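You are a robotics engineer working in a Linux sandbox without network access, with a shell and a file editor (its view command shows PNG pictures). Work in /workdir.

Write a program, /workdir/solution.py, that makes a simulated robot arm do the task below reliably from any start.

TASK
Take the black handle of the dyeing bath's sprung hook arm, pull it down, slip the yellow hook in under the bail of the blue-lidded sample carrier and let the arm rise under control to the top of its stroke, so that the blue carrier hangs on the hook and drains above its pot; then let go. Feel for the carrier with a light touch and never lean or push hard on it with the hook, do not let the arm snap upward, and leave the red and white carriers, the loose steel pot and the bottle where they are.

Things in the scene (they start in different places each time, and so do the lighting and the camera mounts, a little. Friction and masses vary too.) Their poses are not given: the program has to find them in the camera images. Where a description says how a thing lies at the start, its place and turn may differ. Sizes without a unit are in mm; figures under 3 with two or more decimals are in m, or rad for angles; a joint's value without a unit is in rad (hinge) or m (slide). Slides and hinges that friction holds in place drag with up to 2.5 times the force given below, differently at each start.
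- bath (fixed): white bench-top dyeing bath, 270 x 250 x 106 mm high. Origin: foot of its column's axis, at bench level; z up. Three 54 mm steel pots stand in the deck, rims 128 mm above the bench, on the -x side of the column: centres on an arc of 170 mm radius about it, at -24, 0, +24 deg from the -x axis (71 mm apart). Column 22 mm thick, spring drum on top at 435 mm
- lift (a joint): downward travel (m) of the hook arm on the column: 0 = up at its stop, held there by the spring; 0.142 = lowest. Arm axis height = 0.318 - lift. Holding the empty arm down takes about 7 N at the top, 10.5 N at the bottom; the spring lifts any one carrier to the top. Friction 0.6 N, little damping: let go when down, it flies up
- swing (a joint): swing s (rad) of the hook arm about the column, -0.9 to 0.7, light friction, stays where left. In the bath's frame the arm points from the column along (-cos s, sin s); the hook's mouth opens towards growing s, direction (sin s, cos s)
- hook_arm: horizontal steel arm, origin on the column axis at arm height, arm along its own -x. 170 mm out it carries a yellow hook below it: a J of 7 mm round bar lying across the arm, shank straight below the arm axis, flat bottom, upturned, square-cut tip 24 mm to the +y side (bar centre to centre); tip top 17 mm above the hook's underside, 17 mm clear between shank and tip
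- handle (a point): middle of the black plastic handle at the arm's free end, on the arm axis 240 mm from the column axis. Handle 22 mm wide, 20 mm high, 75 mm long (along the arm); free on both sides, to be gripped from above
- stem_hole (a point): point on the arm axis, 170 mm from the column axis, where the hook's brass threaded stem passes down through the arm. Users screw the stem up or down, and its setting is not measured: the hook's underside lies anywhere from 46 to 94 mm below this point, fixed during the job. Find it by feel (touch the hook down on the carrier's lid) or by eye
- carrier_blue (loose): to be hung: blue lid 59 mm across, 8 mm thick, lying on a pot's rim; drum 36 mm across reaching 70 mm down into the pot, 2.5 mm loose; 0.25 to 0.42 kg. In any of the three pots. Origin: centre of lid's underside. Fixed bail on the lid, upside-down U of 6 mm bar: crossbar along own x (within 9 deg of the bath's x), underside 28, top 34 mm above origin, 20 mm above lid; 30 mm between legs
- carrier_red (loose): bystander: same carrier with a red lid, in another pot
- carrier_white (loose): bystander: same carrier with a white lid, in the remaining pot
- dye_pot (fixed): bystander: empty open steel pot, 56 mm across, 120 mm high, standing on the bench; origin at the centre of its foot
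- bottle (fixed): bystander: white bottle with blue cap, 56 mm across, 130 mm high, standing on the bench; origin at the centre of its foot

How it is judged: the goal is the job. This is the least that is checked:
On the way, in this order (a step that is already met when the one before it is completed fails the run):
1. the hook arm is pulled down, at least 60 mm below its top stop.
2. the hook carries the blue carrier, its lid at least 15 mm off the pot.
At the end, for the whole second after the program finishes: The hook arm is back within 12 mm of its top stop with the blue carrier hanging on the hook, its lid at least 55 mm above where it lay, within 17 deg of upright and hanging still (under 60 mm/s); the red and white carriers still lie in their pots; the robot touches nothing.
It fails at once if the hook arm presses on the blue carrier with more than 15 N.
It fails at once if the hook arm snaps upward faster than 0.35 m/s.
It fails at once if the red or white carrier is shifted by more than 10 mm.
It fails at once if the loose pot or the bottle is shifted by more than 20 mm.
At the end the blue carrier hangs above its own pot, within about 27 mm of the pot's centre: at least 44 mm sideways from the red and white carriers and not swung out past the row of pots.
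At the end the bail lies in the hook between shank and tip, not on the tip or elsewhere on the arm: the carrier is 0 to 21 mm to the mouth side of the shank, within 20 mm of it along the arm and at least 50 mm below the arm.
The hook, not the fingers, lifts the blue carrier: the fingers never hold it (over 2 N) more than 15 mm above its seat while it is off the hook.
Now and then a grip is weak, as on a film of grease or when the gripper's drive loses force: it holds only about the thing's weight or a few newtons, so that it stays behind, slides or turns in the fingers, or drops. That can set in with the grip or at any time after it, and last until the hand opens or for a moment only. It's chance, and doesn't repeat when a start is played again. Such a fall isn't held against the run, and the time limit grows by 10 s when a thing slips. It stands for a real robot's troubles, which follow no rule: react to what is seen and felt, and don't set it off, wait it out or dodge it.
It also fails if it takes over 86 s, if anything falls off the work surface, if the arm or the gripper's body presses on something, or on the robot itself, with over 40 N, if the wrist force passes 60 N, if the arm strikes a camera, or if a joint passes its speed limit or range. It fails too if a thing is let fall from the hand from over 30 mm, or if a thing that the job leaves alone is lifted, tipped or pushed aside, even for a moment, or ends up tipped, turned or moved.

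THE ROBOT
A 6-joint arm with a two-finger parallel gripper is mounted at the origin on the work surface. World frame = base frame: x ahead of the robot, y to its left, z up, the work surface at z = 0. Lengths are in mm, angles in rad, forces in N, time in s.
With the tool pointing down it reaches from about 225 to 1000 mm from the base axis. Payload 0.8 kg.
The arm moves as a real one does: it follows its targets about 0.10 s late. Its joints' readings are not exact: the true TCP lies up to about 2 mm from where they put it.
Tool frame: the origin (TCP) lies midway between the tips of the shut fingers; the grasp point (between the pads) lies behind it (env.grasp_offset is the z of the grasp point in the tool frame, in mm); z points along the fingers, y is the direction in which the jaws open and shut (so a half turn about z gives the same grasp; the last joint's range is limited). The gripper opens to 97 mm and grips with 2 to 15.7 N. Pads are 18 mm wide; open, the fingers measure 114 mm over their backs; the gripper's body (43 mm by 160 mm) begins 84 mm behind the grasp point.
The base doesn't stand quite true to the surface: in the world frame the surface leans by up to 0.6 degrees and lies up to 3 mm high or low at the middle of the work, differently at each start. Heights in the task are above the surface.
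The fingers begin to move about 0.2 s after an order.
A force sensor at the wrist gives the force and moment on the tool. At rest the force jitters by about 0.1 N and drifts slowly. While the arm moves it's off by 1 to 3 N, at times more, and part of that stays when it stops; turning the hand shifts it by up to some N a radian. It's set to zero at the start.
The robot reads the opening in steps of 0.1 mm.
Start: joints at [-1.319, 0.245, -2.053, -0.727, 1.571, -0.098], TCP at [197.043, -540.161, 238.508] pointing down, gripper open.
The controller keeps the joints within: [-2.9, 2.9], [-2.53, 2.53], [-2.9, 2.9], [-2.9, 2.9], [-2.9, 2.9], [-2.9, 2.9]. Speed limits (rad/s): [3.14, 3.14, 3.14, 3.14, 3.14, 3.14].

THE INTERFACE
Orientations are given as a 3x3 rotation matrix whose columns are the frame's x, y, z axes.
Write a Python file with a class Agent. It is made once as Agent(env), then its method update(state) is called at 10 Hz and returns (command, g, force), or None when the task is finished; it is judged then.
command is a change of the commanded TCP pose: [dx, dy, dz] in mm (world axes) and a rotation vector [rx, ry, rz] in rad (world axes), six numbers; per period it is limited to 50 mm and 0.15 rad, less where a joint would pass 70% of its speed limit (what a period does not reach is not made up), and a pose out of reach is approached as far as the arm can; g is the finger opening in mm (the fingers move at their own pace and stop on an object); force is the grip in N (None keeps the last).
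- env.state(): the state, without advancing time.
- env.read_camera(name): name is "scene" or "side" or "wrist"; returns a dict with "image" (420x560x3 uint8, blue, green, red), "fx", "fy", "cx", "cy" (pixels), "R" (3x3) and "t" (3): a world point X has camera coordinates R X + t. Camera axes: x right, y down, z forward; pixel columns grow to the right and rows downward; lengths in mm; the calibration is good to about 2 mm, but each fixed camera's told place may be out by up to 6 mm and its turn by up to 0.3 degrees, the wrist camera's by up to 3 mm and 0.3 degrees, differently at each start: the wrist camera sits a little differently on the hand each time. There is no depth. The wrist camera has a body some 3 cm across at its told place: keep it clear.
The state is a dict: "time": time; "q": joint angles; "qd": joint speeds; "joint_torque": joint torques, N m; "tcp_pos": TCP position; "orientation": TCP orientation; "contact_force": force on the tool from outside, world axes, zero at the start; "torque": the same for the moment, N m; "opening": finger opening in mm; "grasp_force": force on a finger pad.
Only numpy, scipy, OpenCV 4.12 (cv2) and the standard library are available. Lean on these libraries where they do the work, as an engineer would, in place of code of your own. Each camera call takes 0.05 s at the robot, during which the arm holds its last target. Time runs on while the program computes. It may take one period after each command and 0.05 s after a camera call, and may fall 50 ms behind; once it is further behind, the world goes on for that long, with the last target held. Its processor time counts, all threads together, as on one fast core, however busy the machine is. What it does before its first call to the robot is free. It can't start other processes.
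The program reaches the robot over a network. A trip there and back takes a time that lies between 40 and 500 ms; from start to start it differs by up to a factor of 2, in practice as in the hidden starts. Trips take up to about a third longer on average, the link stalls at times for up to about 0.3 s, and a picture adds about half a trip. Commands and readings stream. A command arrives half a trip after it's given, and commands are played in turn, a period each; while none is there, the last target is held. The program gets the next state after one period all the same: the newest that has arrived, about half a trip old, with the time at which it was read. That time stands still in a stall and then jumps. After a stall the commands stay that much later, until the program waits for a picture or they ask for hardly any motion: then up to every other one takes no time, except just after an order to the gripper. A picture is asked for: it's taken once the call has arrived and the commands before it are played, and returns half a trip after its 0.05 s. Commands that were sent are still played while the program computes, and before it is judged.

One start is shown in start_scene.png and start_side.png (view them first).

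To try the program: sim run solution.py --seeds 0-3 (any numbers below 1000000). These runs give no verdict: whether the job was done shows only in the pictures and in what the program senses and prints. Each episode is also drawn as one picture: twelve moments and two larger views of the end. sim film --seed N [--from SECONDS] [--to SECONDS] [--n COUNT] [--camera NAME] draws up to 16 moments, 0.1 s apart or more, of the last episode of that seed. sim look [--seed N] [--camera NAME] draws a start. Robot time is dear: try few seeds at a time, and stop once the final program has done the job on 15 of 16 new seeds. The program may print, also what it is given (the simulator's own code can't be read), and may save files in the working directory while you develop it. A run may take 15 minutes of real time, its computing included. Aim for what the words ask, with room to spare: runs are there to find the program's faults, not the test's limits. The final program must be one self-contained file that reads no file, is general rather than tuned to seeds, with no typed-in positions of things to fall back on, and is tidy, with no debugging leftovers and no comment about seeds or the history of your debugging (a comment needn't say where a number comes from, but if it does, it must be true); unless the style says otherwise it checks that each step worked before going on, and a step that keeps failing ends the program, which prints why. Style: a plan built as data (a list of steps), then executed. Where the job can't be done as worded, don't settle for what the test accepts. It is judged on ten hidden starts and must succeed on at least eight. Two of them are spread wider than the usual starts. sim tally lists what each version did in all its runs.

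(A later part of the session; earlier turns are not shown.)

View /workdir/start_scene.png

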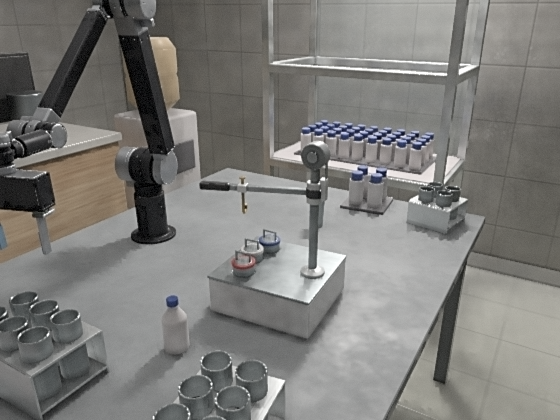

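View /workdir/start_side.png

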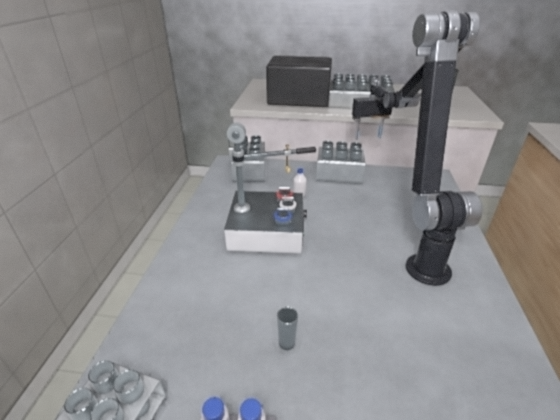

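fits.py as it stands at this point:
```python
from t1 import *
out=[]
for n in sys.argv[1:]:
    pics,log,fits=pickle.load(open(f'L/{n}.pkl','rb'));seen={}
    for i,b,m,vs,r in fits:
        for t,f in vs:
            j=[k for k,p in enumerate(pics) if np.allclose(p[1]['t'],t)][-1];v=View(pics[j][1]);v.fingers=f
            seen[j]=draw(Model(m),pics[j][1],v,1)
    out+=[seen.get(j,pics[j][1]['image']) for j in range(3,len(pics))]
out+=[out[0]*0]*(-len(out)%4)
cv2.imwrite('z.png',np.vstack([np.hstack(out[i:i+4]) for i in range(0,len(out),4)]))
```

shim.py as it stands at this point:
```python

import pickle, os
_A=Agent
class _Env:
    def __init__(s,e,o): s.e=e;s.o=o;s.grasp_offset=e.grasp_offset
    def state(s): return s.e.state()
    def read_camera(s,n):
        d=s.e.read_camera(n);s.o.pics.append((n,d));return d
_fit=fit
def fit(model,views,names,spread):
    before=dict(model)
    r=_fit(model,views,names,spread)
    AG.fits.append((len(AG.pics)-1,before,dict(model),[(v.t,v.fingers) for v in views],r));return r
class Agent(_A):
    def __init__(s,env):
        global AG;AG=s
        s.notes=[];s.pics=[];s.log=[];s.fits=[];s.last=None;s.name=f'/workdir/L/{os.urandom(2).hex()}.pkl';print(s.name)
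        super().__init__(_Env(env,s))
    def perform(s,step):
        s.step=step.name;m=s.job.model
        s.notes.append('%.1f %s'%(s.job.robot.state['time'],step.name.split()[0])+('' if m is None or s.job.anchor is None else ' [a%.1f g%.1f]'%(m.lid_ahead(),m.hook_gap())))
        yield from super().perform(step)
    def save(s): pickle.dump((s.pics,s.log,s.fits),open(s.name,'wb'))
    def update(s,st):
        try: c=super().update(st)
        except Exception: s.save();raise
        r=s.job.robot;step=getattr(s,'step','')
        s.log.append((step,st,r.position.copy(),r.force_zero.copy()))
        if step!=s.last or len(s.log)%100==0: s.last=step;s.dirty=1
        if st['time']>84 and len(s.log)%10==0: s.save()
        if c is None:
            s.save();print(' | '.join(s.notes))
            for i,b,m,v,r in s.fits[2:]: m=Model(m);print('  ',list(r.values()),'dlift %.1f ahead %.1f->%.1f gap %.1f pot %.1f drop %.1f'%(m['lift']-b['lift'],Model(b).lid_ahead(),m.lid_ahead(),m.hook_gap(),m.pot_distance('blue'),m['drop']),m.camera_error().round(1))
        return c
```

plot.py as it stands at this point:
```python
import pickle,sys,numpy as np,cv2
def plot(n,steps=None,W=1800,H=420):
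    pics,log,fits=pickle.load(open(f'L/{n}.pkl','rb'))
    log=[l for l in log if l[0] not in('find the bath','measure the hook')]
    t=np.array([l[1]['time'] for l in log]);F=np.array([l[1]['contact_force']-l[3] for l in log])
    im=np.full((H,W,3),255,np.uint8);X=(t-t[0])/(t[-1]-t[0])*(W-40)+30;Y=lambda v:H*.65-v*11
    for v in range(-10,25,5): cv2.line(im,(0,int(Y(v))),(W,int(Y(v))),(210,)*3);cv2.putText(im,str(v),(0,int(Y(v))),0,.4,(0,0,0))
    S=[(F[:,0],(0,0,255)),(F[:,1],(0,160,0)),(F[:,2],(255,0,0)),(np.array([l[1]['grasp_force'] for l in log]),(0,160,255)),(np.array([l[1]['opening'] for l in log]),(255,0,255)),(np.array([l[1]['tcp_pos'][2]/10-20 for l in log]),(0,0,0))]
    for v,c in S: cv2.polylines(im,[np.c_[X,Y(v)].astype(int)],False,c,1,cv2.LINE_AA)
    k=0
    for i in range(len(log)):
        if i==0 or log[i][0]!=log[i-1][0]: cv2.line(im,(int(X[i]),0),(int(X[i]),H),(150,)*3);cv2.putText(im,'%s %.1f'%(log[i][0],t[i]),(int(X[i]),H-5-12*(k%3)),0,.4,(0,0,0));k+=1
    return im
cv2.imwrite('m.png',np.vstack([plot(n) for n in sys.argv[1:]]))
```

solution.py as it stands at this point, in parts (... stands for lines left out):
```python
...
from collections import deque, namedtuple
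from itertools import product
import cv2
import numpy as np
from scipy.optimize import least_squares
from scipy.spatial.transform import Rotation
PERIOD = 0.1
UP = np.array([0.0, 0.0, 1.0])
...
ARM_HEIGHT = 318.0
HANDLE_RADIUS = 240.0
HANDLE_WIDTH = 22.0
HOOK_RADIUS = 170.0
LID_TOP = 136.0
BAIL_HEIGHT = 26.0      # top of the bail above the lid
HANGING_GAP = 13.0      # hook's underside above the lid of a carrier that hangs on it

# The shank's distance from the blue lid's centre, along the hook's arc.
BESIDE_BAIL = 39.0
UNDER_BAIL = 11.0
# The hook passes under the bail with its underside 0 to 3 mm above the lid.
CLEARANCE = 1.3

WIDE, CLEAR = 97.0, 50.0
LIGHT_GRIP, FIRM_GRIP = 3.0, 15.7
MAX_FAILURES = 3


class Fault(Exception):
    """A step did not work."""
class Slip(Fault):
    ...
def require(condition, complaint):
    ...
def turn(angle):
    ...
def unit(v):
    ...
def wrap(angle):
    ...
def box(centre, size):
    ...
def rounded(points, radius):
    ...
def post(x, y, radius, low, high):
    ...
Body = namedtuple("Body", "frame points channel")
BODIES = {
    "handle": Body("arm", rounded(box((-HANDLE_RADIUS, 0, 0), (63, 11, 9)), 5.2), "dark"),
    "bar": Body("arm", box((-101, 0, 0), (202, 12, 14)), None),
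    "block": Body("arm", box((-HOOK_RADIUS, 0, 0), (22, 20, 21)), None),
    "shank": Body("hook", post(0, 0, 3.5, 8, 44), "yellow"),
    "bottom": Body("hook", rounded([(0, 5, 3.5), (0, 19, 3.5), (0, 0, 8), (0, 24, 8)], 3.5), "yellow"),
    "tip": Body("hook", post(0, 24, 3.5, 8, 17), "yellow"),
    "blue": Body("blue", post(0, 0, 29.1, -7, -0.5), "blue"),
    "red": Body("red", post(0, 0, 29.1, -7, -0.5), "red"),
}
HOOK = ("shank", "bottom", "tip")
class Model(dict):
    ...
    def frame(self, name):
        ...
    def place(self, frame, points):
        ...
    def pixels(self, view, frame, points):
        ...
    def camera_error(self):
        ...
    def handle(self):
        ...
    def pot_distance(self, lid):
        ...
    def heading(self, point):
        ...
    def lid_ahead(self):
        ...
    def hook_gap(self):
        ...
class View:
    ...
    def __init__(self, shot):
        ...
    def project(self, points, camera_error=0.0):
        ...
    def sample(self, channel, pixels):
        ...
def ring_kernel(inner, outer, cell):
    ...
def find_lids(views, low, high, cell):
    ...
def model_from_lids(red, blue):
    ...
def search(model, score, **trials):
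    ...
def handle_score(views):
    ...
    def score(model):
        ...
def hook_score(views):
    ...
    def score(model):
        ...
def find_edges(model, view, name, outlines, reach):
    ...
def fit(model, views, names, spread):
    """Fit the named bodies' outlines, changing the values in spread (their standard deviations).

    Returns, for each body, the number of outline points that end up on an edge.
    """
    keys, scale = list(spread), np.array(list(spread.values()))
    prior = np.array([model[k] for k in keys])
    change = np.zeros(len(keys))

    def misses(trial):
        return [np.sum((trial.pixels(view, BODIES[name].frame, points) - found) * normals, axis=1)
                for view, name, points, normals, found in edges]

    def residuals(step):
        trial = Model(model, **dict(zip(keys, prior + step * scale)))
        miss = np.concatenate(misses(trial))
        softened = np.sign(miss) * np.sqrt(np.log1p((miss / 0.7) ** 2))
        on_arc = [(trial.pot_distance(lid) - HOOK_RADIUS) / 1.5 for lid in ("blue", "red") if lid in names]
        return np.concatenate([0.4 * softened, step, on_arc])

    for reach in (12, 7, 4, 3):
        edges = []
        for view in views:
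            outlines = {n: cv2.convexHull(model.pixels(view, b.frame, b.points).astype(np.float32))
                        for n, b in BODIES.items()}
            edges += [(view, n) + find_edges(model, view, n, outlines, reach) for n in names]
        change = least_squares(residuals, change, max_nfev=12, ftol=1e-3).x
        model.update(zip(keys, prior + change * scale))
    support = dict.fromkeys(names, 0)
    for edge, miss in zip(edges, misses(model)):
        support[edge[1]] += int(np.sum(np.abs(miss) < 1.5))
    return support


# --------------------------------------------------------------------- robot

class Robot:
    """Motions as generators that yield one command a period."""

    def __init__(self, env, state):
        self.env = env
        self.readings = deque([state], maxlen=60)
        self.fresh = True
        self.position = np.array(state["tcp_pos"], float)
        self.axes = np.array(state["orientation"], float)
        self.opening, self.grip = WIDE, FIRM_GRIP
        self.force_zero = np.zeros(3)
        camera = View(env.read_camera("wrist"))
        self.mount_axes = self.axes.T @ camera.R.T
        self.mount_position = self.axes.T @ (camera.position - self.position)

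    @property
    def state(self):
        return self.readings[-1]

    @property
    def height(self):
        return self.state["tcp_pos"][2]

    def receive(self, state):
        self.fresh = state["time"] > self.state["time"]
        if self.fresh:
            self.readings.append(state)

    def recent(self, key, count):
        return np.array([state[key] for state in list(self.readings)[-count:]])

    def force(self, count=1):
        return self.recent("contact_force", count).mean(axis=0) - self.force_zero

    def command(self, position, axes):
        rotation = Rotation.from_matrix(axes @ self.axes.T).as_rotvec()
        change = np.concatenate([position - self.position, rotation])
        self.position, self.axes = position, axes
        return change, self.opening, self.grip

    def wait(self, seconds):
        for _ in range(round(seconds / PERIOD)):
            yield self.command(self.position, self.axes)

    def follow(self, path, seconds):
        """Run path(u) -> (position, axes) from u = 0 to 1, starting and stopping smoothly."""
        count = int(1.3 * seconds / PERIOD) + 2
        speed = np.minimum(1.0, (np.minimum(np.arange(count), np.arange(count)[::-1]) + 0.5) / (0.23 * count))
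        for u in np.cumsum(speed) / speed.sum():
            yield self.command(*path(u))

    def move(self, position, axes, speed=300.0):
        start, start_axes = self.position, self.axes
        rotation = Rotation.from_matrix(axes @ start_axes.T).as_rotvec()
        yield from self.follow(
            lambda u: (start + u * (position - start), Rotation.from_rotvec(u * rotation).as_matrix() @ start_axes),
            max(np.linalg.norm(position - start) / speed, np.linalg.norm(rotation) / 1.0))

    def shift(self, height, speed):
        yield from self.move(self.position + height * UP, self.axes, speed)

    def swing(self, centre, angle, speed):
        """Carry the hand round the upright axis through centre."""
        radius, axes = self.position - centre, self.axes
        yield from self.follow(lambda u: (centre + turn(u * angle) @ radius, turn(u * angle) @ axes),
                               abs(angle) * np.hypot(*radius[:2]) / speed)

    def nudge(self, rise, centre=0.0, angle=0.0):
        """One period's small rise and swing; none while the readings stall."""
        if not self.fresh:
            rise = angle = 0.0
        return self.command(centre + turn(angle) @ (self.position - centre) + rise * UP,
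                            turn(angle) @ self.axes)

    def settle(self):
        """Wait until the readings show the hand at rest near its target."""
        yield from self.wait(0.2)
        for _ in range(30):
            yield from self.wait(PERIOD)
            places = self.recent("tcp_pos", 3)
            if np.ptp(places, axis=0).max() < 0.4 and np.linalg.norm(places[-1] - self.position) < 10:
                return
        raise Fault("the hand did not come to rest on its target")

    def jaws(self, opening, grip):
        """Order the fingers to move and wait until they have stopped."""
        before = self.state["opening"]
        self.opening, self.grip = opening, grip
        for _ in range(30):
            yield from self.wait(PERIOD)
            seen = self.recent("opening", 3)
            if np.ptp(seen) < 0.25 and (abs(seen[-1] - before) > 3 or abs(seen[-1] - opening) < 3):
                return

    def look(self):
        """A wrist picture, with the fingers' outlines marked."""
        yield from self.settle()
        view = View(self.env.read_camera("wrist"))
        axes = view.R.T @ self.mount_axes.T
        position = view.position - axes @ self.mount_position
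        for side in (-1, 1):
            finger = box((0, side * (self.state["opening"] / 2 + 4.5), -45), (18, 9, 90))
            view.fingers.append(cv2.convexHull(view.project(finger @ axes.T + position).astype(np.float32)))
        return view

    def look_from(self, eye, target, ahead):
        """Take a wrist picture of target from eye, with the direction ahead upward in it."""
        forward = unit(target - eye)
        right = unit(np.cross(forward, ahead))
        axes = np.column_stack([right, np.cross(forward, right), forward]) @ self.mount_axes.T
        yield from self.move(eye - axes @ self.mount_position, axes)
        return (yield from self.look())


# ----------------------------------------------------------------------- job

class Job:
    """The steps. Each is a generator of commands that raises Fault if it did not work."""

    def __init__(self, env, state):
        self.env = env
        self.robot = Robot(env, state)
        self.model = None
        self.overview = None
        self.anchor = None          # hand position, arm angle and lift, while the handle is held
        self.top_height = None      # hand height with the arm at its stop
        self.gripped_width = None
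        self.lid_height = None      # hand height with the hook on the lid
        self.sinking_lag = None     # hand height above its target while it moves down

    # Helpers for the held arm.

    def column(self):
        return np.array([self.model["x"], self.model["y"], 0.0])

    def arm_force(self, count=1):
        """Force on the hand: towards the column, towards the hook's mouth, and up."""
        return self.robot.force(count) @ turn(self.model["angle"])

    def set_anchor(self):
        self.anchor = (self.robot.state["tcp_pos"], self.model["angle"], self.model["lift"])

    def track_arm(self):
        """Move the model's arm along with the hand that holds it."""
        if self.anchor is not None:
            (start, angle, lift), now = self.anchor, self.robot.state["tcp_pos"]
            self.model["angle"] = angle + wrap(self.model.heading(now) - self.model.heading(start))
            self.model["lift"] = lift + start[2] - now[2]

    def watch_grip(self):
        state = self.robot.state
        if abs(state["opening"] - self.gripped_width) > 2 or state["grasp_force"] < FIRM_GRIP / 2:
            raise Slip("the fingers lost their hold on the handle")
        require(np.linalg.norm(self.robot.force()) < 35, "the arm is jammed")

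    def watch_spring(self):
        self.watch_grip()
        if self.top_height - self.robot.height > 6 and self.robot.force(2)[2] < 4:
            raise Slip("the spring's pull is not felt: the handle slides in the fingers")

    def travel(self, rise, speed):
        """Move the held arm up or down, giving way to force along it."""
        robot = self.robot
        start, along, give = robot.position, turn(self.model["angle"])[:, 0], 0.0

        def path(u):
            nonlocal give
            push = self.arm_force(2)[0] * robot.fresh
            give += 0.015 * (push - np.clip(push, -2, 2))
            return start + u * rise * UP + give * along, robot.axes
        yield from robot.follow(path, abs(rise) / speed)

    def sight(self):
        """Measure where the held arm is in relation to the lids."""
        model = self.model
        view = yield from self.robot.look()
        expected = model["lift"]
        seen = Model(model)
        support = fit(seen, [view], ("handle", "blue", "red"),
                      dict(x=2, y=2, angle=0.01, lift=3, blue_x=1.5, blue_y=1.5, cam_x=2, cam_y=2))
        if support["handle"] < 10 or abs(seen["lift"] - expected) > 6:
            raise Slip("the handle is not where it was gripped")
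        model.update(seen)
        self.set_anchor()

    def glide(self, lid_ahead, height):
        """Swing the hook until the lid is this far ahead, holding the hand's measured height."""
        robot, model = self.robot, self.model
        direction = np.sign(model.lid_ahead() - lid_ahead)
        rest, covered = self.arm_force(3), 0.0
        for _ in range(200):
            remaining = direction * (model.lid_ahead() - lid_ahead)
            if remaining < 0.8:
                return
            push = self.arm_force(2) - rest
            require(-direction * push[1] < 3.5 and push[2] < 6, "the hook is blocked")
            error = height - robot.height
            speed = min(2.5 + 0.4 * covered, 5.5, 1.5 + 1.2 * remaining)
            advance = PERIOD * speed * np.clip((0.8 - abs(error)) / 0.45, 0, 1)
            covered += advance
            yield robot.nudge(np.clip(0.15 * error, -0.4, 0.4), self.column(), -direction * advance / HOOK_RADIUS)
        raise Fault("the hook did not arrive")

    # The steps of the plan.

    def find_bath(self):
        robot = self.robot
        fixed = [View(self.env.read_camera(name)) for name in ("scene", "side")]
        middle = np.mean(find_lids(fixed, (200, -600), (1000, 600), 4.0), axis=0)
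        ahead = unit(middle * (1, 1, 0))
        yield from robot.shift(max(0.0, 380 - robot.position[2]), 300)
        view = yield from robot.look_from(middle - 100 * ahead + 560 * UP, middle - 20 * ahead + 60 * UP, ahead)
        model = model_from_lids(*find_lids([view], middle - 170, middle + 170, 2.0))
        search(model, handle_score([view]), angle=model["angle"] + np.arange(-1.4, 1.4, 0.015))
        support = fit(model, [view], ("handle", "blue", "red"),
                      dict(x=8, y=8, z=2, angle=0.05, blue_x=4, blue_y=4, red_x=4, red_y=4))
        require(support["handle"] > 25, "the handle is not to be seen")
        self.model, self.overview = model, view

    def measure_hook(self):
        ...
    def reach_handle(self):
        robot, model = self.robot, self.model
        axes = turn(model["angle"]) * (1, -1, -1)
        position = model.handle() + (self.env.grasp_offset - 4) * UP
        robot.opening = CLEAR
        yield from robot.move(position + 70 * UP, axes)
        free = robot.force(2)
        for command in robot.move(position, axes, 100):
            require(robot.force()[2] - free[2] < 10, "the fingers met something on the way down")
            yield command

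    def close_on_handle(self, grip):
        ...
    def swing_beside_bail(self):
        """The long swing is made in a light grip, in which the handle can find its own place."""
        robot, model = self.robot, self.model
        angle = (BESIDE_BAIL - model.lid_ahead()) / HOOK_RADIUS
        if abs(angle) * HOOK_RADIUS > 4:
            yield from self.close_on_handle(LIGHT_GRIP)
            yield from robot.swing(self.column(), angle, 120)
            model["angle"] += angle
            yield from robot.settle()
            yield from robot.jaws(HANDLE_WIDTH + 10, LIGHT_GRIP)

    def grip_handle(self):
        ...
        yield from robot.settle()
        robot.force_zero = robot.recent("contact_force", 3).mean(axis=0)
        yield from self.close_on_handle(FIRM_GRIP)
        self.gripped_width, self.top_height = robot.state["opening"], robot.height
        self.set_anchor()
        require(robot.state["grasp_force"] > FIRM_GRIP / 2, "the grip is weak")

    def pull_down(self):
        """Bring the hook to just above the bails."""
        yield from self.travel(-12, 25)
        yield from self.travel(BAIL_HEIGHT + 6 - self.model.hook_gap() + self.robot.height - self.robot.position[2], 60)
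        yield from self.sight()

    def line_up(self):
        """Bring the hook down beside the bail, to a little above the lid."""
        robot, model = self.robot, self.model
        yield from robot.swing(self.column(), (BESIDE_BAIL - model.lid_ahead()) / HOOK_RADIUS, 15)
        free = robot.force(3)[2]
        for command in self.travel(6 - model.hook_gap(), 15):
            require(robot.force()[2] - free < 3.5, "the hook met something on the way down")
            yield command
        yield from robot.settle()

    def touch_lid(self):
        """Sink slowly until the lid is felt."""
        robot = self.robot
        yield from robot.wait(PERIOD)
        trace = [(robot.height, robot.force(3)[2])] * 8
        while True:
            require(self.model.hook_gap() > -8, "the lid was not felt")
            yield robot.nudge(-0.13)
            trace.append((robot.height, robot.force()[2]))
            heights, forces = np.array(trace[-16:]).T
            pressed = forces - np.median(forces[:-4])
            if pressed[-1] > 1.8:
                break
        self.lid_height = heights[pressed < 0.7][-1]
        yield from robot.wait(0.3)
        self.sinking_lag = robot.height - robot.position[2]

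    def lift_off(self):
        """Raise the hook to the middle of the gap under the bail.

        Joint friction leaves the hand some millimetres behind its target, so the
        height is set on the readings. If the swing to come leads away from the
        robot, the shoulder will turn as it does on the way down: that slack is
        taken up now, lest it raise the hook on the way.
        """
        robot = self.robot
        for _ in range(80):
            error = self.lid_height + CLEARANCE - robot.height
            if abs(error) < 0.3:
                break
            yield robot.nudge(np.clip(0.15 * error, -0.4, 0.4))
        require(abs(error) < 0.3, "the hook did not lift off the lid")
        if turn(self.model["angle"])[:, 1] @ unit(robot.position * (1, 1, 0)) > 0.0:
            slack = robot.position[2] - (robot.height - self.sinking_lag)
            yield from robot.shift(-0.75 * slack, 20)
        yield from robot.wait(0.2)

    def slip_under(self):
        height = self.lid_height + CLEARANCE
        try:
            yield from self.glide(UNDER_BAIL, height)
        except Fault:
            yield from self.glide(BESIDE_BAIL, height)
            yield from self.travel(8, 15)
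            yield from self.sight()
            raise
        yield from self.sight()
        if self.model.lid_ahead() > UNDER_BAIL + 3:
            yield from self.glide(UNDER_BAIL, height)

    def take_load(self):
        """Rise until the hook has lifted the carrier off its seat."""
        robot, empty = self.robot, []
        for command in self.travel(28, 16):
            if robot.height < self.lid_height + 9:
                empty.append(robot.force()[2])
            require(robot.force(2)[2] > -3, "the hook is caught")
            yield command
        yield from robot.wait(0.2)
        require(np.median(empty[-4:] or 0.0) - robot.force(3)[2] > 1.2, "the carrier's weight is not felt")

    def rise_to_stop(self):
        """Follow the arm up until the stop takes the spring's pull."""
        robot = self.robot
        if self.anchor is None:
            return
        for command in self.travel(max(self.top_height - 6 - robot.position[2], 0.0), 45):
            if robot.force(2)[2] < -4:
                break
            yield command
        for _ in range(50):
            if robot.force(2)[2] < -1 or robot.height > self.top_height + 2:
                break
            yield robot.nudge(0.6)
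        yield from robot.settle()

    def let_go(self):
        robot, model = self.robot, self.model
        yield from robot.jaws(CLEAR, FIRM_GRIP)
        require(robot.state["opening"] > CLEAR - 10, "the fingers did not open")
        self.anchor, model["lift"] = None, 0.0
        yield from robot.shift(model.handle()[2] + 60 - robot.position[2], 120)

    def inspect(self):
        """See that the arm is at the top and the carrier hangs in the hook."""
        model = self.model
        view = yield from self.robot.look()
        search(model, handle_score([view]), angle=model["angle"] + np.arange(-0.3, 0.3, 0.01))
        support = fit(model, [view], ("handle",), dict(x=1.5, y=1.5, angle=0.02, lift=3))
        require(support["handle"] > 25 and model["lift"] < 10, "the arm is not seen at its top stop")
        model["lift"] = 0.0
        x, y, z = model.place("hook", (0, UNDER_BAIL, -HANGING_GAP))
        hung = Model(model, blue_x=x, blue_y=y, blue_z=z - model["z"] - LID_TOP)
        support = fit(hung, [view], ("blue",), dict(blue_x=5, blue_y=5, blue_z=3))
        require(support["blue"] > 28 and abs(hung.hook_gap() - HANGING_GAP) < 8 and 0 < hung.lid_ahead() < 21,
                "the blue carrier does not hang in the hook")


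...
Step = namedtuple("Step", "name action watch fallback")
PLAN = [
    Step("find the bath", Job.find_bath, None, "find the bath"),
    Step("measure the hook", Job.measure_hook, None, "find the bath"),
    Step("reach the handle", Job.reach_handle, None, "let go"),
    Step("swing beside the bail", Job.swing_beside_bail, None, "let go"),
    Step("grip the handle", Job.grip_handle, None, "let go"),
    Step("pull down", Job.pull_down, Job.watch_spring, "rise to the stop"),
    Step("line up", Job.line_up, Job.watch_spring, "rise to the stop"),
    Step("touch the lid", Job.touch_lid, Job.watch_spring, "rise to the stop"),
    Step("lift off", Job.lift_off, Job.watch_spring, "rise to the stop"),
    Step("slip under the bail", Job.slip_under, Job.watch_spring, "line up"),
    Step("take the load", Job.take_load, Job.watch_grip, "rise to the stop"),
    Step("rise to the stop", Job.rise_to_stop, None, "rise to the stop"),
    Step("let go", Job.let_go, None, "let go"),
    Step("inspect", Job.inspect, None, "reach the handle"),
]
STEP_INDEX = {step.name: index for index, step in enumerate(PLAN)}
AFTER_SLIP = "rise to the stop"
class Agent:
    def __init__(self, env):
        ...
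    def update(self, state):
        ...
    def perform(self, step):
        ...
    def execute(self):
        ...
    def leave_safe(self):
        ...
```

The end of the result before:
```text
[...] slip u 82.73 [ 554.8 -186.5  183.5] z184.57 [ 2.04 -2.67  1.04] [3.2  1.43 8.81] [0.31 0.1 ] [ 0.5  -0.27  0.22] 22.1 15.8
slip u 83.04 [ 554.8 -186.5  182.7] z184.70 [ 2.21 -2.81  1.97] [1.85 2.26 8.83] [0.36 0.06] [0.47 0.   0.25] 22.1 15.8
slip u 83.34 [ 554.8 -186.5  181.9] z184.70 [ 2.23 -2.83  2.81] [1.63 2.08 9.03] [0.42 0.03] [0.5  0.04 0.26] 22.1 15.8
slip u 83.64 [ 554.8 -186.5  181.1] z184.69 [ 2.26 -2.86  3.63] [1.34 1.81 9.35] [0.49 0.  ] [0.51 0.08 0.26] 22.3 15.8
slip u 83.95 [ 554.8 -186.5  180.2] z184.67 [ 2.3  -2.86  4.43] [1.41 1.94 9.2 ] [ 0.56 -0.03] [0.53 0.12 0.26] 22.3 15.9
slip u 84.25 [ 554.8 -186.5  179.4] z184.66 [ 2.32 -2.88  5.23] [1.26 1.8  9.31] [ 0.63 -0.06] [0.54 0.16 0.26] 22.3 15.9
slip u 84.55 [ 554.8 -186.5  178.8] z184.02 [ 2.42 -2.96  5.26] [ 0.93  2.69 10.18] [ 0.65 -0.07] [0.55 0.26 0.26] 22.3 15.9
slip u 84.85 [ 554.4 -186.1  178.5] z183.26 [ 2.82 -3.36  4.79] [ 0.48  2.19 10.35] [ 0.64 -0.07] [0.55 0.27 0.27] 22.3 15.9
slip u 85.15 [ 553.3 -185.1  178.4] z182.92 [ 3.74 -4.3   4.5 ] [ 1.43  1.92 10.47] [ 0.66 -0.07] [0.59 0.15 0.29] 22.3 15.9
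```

```bash
cd /workdir; cat > sl.py <<'E'
import pickle,numpy as np
np.set_printoptions(precision=1,suppress=True,linewidth=220)
for n in ['0','3e9f','2c41','df68']:
    p,log,f=pickle.load(open(f'L/{n}.pkl','rb'));print(n)
    for i,l in enumerate(log[:-1]):
        if log[i+1][0]==l[0] or l[0][:4] not in('grip','line','touc','lift','slip','take','rise'):continue
        s=l[1];q=s['q'];e=np.array([np.cos(q[0]),np.sin(q[0]),0]);a=q[1];b=a-q[2];c=b+q[3]
        E,F,T=490.5*np.exp(1j*a),409*np.exp(1j*b),(147.6+211.1j)*np.exp(1j*c);C=[1j*(E+F+T),-1j*(F+T),1j*T]
        J=np.array([[x.real for x in C],[x.imag for x in C],[1,-1,1]]);d=l[2]-s['tcp_pos']
        print('  ',l[0][:5],np.linalg.solve(J,[d[2],d@e,s['orientation'][:,2]@e])*1e3,s['joint_torque'][1:4])
E
python3 sl.py
```

```text
0
   grip_ [ 1.3 -0.1  0. ] [ 2.8 12.8 -0.7]
   touch [-1.4 -2.1  1.4] [-4.6  8.6 -1.2]
   slip_ [ 3.1 -2.3  3.5] [ 3.6  9.1 -0.1]
   rise [ 1.1 -1.7  1.2] [-16.8   8.5   0.8]
3e9f
   grip  [ 0.7 -1.9 -0.5] [ 3.2 12.6 -1.5]
   line  [  2.8 -12.9   0.4] [ 4.7  1.7 -1.7]
   touch [  3.5 -12.8   0.6] [ 6.   1.5 -1.7]
   lift  [-7.  -8.8  9.6] [-14.6   4.6   1.4]
   slip  [ -6.9 -12.2   1.5] [-13.9   2.1  -1.4]
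   take  [-9.7 -7.  11.8] [-15.    5.8   1.1]
   rise  [-10.9  -5.    8.2] [-18.1   9.7   0.9]
2c41
   grip  [1.8 0.3 0.6] [-16.7   5.3  -0.7]
   line  [ 6.9 -2.   1.1] [ 5.1  1.5 -1.4]
   touch [ 7.7 -1.8  1.1] [ 6.7  1.4 -1.5]
   lift  [ 5.1 -2.8 -1.4] [ 0.4  1.1 -1.3]
   slip  [6.5 1.  8.7] [4.5 3.7 1.2]
   take  [-4.5  4.1 10.3] [-16.    5.9   1.3]
   rise  [ 0.8  1.4 -0.3] [-19.3  14.4  -1.2]
df68
   grip  [ 0.1 -2.  -2. ] [-2.9 12.7 -0.9]
   line  [  2.4 -13.7   1. ] [ 0.3  0.6 -1.3]
   rise  [-0.   0.7 -2.3] [-25.9  16.2  -1.8]
   grip  [ 0.  -1.5 -1.2] [-3.3 12.7 -0.9]
   line  [  2.4 -13.9   1.3] [ 0.3  0.5 -1.3]
   rise  [-11.5   0.4   4.3] [-24.3  12.4  -0.2]
   grip  [ 0.3 -0.8 -0.8] [-5.6  5.6 -2.3]
   line  [ 3.3 -5.4  2.2] [ 0.2  0.6 -1.3]
   touch [ 4.1 -5.6  2.5] [ 1.4  0.2 -1.2]
   lift  [-6.8  1.8  9.3] [-19.7   5.8   1.2]
```

```bash
cd /workdir; python3 - <<'E'
s=open('part1.py').read()
s=s.replace('''WIDE, CLEAR =''','''# The robot's shoulder: height of its axis, servo stiffness (N m/rad), and a
# low estimate of the torque it takes to reverse against its friction (N m).
SHOULDER = 245.0 * UP
SHOULDER_STIFFNESS = 2000.0
SHOULDER_BAND = 16.0

WIDE, CLEAR =''')
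open('part1.py','w').write(s)
s=open('part2.py').read()
def rep(a,b,new):
    global s
    i=s.index(a);j=s.index(b,i);s=s[:i]+new+s[j:]
s=s.replace('''class Robot:''','''def ramp(seconds):
    """Shares of a motion, one a period, that start and stop smoothly and add up to 1."""
    count = int(1.3 * seconds / PERIOD) + 2
    from_end = np.minimum(np.arange(count), np.arange(count)[::-1]) + 0.5
    speed = np.minimum(1.0, from_end / (0.23 * count))
    return speed / speed.sum()


class Robot:''')
rep('    def command(','    def settle','''    def command(self, shift=(0, 0, 0), rotation=(0, 0, 0)):
        self.position = self.position + shift
        self.axes = Rotation.from_rotvec(rotation).as_matrix() @ self.axes
        return np.concatenate([shift, rotation]), self.opening, self.grip

    def about(self, centre, rotation):
        """The change of pose (shift, rotation) that turns the hand about centre."""
        radius = self.position - centre
        return np.array([Rotation.from_rotvec(rotation).apply(radius) - radius, rotation])

    def wait(self, seconds):
        for _ in range(round(seconds / PERIOD)):
            yield self.command()

    def move(self, position, axes, speed=300.0):
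        shift, rotation = position - self.position, Rotation.from_matrix(axes @ self.axes.T).as_rotvec()
        for share in ramp(max(np.linalg.norm(shift) / speed, np.linalg.norm(rotation))):
            yield self.command(share * shift, share * rotation)

    def move_to_height(self, height, speed):
        yield from self.move(np.append(self.position[:2], height), self.axes, speed)

''')
s=s.replace("self.position) < 10","self.position) < 25")
s=s.replace('''# ----------------------------------------------------------------------- job
''','''class HeightServo:
    """Holds the hand's measured height by turning the shoulder alone.

    Joint friction leaves the hand millimetres from its target. The shoulder's
    torque tells how far it is from breaking loose, so most of that slack can be
    crossed at once. To be made while the hand is sinking.
    """

    def __init__(self, robot, height):
        self.robot, self.height = robot, height
        self.sinking_torque = np.median(robot.recent("joint_torque", 8)[:, 1])
        self.rising_torque = self.sinking_torque - SHOULDER_BAND
        self.pause = 0

    def error(self):
        return self.height - self.robot.height

    def correction(self):
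        """This period's change of pose."""
        robot, error = self.robot, self.error()
        torque, heading = robot.state["joint_torque"][1], robot.state["q"][0]
        self.rising_torque = min(self.rising_torque, robot.recent("joint_torque", 3)[:, 1].max())
        angle = -np.clip(0.15 * error, -0.3, 0.3) / np.hypot(*robot.position[:2])
        slack = (self.rising_torque if error > 0 else self.sinking_torque) - torque
        self.pause -= robot.fresh
        if self.pause <= 0 and abs(error) > 0.3 and slack * np.sign(angle) > 4:
            angle, self.pause = 0.7 * slack / SHOULDER_STIFFNESS, 7
        return robot.about(SHOULDER, angle * robot.fresh * turn(heading)[:, 1])


# ----------------------------------------------------------------------- job
''')
rep('        self.lid_height = None','    # Helpers','''        self.servo = None           # holds the hook at the height of the gap under the bail

''')
rep('    def travel(','    def sight','''    def carry(self, rise, lid_ahead):
        """One period's rise of the held arm, keeping its swing and giving way to force along it."""
        robot, model = self.robot, self.model
        push = self.arm_force(2)[0]
        give = 0.015 * (push - np.clip(push, -2, 2)) * turn(model["angle"])[:, 0]
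        off = np.clip(lid_ahead - model.lid_ahead(), -6, 6)
        angle = 0.13 * (off - np.clip(off, -0.5, 0.5)) / HOOK_RADIUS
        shift, rotation = robot.about(self.column(), angle * robot.fresh * UP)
        return robot.command(shift + give * robot.fresh + rise * UP, rotation)

    def travel(self, rise, speed, lid_ahead):
        for share in ramp(abs(rise) / speed):
            yield self.carry(share * rise, lid_ahead)

''')
rep('    def glide(','    # The steps of the plan','''    def glide(self, lid_ahead):
        """Swing the hook until the lid is this far ahead, pausing whenever its height is off."""
        robot, model = self.robot, self.model
        direction = np.sign(model.lid_ahead() - lid_ahead)
        rest, covered = self.arm_force(3), 0.0
        for _ in range(200):
            remaining = direction * (model.lid_ahead() - lid_ahead)
            if remaining < 0.8:
                return
            push = self.arm_force(2) - rest
            require(-direction * push[1] < 4 and push[2] < 6, "the hook is blocked")
            speed = min(3.0 + 0.4 * covered, 5.5, 1.5 + 1.2 * remaining)
            advance = PERIOD * speed * robot.fresh * np.clip((0.8 - abs(self.servo.error())) / 0.45, 0, 1)
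            covered += advance
            swing = robot.about(self.column(), -direction * advance / HOOK_RADIUS * UP)
            yield robot.command(*(swing + self.servo.correction()))
        raise Fault("the hook did not arrive")

''')
s=s.replace("robot.shift(max(0.0, 380 - robot.position[2]), 300)","robot.move_to_height(max(robot.position[2], 380), 300)")
s=s.replace("middle - 20 * ahead + 60 * UP","middle - 130 * ahead")
s=s.replace('''            yield from robot.swing(self.column(), angle, 120)
''','''            for share in ramp(abs(angle) * HANDLE_RADIUS / 120):
                yield robot.command(*robot.about(self.column(), share * angle * UP))
''')
rep('    def pull_down','    def inspect','''    def pull_down(self):
        """Bring the hook to just above the bails."""
        first, total = 14.0, self.model.hook_gap() - BAIL_HEIGHT - 2
        yield from self.travel(-first, 25, BESIDE_BAIL)
        yield from self.travel(first - total, 55, BESIDE_BAIL)
        yield from self.sight()

    def line_up(self):
        """Bring the hook down beside the bail, to a little above the lid."""
        robot, model = self.robot, self.model
        for _ in range(40):
            if abs(model.lid_ahead() - BESIDE_BAIL) < 3:
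                break
            yield self.carry(0.0, BESIDE_BAIL)
        require(abs(model.lid_ahead() - BESIDE_BAIL) < 3, "the hook is not beside the bail")
        free = robot.force(3)[2]
        for command in self.travel(5 - model.hook_gap(), 15, BESIDE_BAIL):
            require(robot.force(2)[2] - free < 4.5, "the hook met something on the way down")
            yield command
        yield from robot.settle()

    def touch_lid(self):
        """Sink slowly until the lid is felt."""
        robot = self.robot
        trace = deque([(robot.height, robot.force(3)[2])] * 16, maxlen=16)
        for _ in range(200):
            yield robot.command(-0.13 * robot.fresh * UP)
            trace.append((robot.height, robot.force()[2]))
            heights, forces = np.array(trace).T
            pressed = forces - np.median(forces[:-4])
            if pressed[-1] > 1.8:
                self.servo = HeightServo(robot, heights[pressed < 0.7][-1] + CLEARANCE)
                return
            if self.model.hook_gap() < -8:
                break
        raise Fault("the lid was not felt")

    def lift_off(self):
        """Raise the hook to the middle of the gap under the bail."""
        for _ in range(60):
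            yield self.robot.command(*self.servo.correction())
            if np.abs(self.robot.recent("tcp_pos", 2)[:, 2] - self.servo.height).max() < 0.4:
                return
        raise Fault("the hook did not lift off the lid")

    def slip_under(self):
        try:
            yield from self.glide(UNDER_BAIL)
        except Fault:
            yield from self.glide(BESIDE_BAIL)
            yield from self.travel(10, 15, BESIDE_BAIL)
            yield from self.sight()
            raise
        yield from self.sight()
        if self.model.lid_ahead() > UNDER_BAIL + 3:
            yield from self.glide(UNDER_BAIL)

    def take_load(self):
        """Rise until the hook has lifted the carrier off its seat."""
        robot = self.robot
        empty = robot.force(3)[2]
        for _ in range(60):
            risen = -self.servo.error()
            if risen > 20:
                break
            if risen < 7:
                empty = robot.force(3)[2]
            require(robot.force(2)[2] > -3, "the hook is caught")
            yield self.carry(1.3 * robot.fresh, UNDER_BAIL)
        yield from robot.settle()
        require(empty - robot.force(3)[2] > 1.2, "the carrier's weight is not felt")

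    def rise_to_stop(self):
        """Follow the arm up until the stop takes the spring's pull."""
        robot, lid_ahead = self.robot, self.model.lid_ahead()
        for command in self.travel(max(self.top_height - 6 - robot.height, 0.0), 45, lid_ahead):
            if robot.force(2)[2] < -4:
                break
            yield command
        for _ in range(80):
            if robot.force(2)[2] < -1 or robot.height > self.top_height + 2:
                return
            yield self.carry(0.6 * robot.fresh, lid_ahead)
        raise Fault("the arm did not reach its stop")

    def let_go(self):
        robot, model = self.robot, self.model
        yield from robot.jaws(CLEAR, FIRM_GRIP)
        require(robot.state["opening"] > CLEAR - 10, "the fingers did not open")
        self.anchor, model["lift"] = None, 0.0
        yield from robot.move_to_height(model.handle()[2] + 60, 120)

''')
s=s.replace('''        for command in self.travel(max(self.top_height - 6 - robot.height, 0.0), 45, lid_ahead):
            if robot.force(2)[2] < -4:
                break
            yield command
''','''        for command in self.travel(max(self.top_height - 6 - robot.height, 0.0), 45, lid_ahead):
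            yield command
            if robot.force(2)[2] < -4:
                break
''').replace('''            require(robot.force(2)[2] - free < 4.5, "the hook met something on the way down")
            yield command
''','''            yield command
            require(robot.force(2)[2] - free < 4.5, "the hook met something on the way down")
''').replace('''            require(robot.force()[2] - free[2] < 10, "the fingers met something on the way down")
            yield command
''','''            yield command
            require(robot.force()[2] - free[2] < 10, "the fingers met something on the way down")
''')
open('part2.py','w').write(s)
s=open('shim.py').read()
s=s.replace("r.force_zero.copy()))","r.force_zero.copy(),s.job.servo.error() if s.job.servo else 0,s.job.model.lid_ahead() if s.job.model else 0))")
s=s.replace("            for i,b,m,v,r in","""            E=np.array([(-l[4],l[5]) for l in s.log if l[0].startswith('slip')]).reshape(-1,2);k=(E[:,1]<36)&(E[:,1]>16)
            Z=lambda n:np.array([l[1]['contact_force'][2] for l in s.log if l[0].startswith(n)])
            if k.any(): print('   zerr all %.2f..%.2f  under %.2f..%.2f  press %.1f'%(E[:,0].min(),E[:,0].max(),E[k,0].min(),E[k,0].max(),np.r_[Z('lift'),Z('slip'),Z('touch')].max()-np.median(Z('touch'))))
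            for i,b,m,v,r in""")
open('shim.py','w').write(s)
s=open('plot.py').read()
s=s.replace("    for v,c in S","    S.append((np.array([-l[4]*5 if l[0][:4] in('slip','lift') else 0 for l in log]),(160,160,0)))\n    for v,c in S")
s=s.replace("F=np.array([l[1]['contact_force']-l[3] for l in log])","F=np.array([(l[1]['contact_force']-l[3])@l[1]['orientation']*[1,-1,-1] for l in log])")
open('plot.py','w').write(s)
E
cat > go.sh <<'E'
cat part1.py part2.py > solution.py; cat solution.py shim.py > dev.py; sim run dev.py --seeds $1 | tee out.txt; ids=$(grep -o 'L/....' out.txt | cut -c3-); python3 plot.py $ids; python3 fits.py $ids
E
bash go.sh 9-12
```

View /workdir/m.png

```text
seed 9: ran (52.44 s, 0.14 s of it while the program computed)
  peaks (forces smoothed over 0.04 s; joint_speed as a share of its limit): {'wrist_N': 13.46, 'joint_speed': 0.39}
  printed:
    /workdir/L/eba9.pkl
    Done: the blue carrier hangs on the hook.
    0.0 find | 4.7 measure | 9.4 reach | 11.9 swing | 16.5 grip | 17.5 pull [a39.0 g115.7] | 20.7 line [a42.4 g37.7] | 24.6 touch [a39.5 g5.9] | 33.2 lift [a39.7 g-4.6] | 35.9 slip [a39.5 g-3.5] | 42.3 take [a9.5 g-1.9] | 45.2 rise [a9.6 g22.0] | 48.5 let [a8.6 g118.7] | 50.5 inspect
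       zerr all -0.29..0.02  under -0.13..-0.04  press 2.6
       [192, 204, 257, 14, 24, 20] dlift 0.0 ahead -106.4->-106.8 gap 115.7 pot 171.5 drop 66.3 [-1.7 -1.2 -1.3]
       [26, 48, 28] dlift -2.3 ahead 39.8->42.4 gap 37.7 pot 170.6 drop 66.3 [ 2.1 -1.  -1.3]
       [27, 54, 39] dlift -1.4 ahead 10.2->9.5 gap -1.9 pot 170.2 drop 66.3 [ 2.7 -1.3 -1.3]
       [81] dlift 2.8 ahead 9.4->8.7 gap 112.9 pot 171.4 drop 66.3 [ 2.7 -1.3 -1.3]
       [68] dlift 0.0 ahead 11.0->8.4 gap 11.3 pot 171.0 drop 66.3 [ 2.7 -1.3 -1.3]
seed 10: ran (49.8 s, 0.14 s of it while the program computed)
  peaks (forces smoothed over 0.04 s; joint_speed as a share of its limit): {'wrist_N': 16.12, 'joint_speed': 0.45}
  printed:
    /workdir/L/73df.pkl
    Done: the blue carrier hangs on the hook.
    0.0 find | 5.3 measure | 10.3 reach | 12.9 swing | 16.1 grip | 17.1 pull [a39.0 g88.0] | 19.7 line [a39.6 g32.4] | 22.7 touch [a39.5 g5.6] | 30.6 lift [a39.5 g-3.8] | 32.7 slip [a39.5 g-2.7] | 39.7 take [a10.6 g-1.3] | 42.8 rise [a10.7 g22.7] | 45.8 let [a10.7 g89.8] | 47.7 inspect
       zerr all -0.32..0.82  under 0.00..0.82  press 5.0
       [139, 244, 189, 34, 47, 39] dlift 0.0 ahead 59.2->60.8 gap 88.0 pot 170.6 drop 94.0 [ 1.7 -1.7 -2. ]
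       [30, 39, 54] dlift -1.5 ahead 39.0->39.6 gap 32.4 pot 170.8 drop 94.0 [ 3.  -1.1 -2. ]
       [30, 38, 61] dlift -1.0 ahead 10.7->10.6 gap -1.3 pot 170.8 drop 94.0 [ 3.3 -0.9 -2. ]
       [82] dlift 4.1 ahead 8.9->10.7 gap 83.9 pot 171.5 drop 94.0 [ 3.3 -0.9 -2. ]
       [62] dlift 0.0 ahead 11.0->10.5 gap 11.2 pot 171.6 drop 94.0 [ 3.3 -0.9 -2. ]
seed 11: ran (44.73 s, 0.12 s of it while the program computed)
  peaks (forces smoothed over 0.04 s; joint_speed as a share of its limit): {'wrist_N': 15.34, 'joint_speed': 0.37}
  printed:
    /workdir/L/a095.pkl
    Done: the blue carrier hangs on the hook.
    0.0 find | 4.6 measure | 9.1 reach | 11.6 swing | 14.5 grip | 15.5 pull [a39.0 g108.3] | 18.5 line [a40.5 g34.2] | 21.7 touch [a39.5 g5.0] | 25.5 lift [a39.5 g0.5] | 27.6 slip [a39.5 g1.7] | 34.4 take [a11.6 g2.9] | 37.5 rise [a11.1 g28.2] | 40.6 let [a9.8 g111.0] | 42.6 inspect
       zerr all -0.28..1.08  under -0.08..0.17  press 4.2
       [234, 220, 198, 18, 18, 19] dlift 0.0 ahead 17.0->16.3 gap 108.3 pot 170.0 drop 73.7 [-1.2 -1.4 -2.8]
       [27, 46, 63] dlift -3.0 ahead 38.8->40.5 gap 34.2 pot 169.8 drop 73.7 [-0.1 -0.8 -2.8]
       [27, 54, 32] dlift -1.0 ahead 11.0->11.6 gap 2.9 pot 170.0 drop 73.7 [-0.4 -0.3 -2.8]
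       [82] dlift 2.8 ahead 8.9->10.0 gap 105.5 pot 169.4 drop 73.7 [-0.4 -0.3 -2.8]
       [66] dlift 0.0 ahead 11.0->11.1 gap 13.9 pot 170.5 drop 73.7 [-0.4 -0.3 -2.8]
seed 12: ran (48.15 s, 0.13 s of it while the program computed)
  peaks (forces smoothed over 0.04 s; joint_speed as a share of its limit): {'wrist_N': 15.66, 'joint_speed': 0.42}
  printed:
    /workdir/L/b549.pkl
    Done: the blue carrier hangs on the hook.
    0.0 find | 5.0 measure | 9.5 reach | 12.0 swing | 17.3 grip | 18.3 pull [a39.0 g121.8] | 21.7 line [a41.4 g38.6] | 25.4 touch [a39.5 g4.7] | 28.5 lift [a39.6 g1.1] | 30.8 slip [a39.6 g2.3] | 37.1 take [a10.0 g4.7] | 39.9 rise [a9.4 g29.5] | 44.1 let [a8.9 g126.7] | 46.0 inspect
       zerr all -0.24..-0.02  under -0.22..-0.14  press 3.3
       [190, 195, 267, 13, 24, 12] dlift 0.0 ahead -144.4->-144.5 gap 121.8 pot 170.4 drop 60.2 [ 1.6  2.5 -1.3]
       [28, 44, 0] dlift -4.1 ahead 39.7->41.4 gap 38.6 pot 170.1 drop 60.2 [ 2.2  2.6 -1.3]
       [27, 39, 0] dlift -2.3 ahead 10.8->10.0 gap 4.7 pot 169.7 drop 60.2 [ 1.6  2.4 -1.3]
       [82] dlift 0.8 ahead 6.4->8.7 gap 121.1 pot 168.8 drop 60.2 [ 1.6  2.4 -1.3]
       [68] dlift 0.0 ahead 11.0->9.2 gap 12.9 pot 170.4 drop 60.2 [ 1.6  2.4 -1.3]
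seed 9 drawn, picture: /workdir/pics/film_26_9.png
seed 10 drawn, picture: /workdir/pics/film_26_10.png
seed 11 drawn, picture: /workdir/pics/film_26_11.png
seed 12 drawn, picture: /workdir/pics/film_26_12.png
4 run
```

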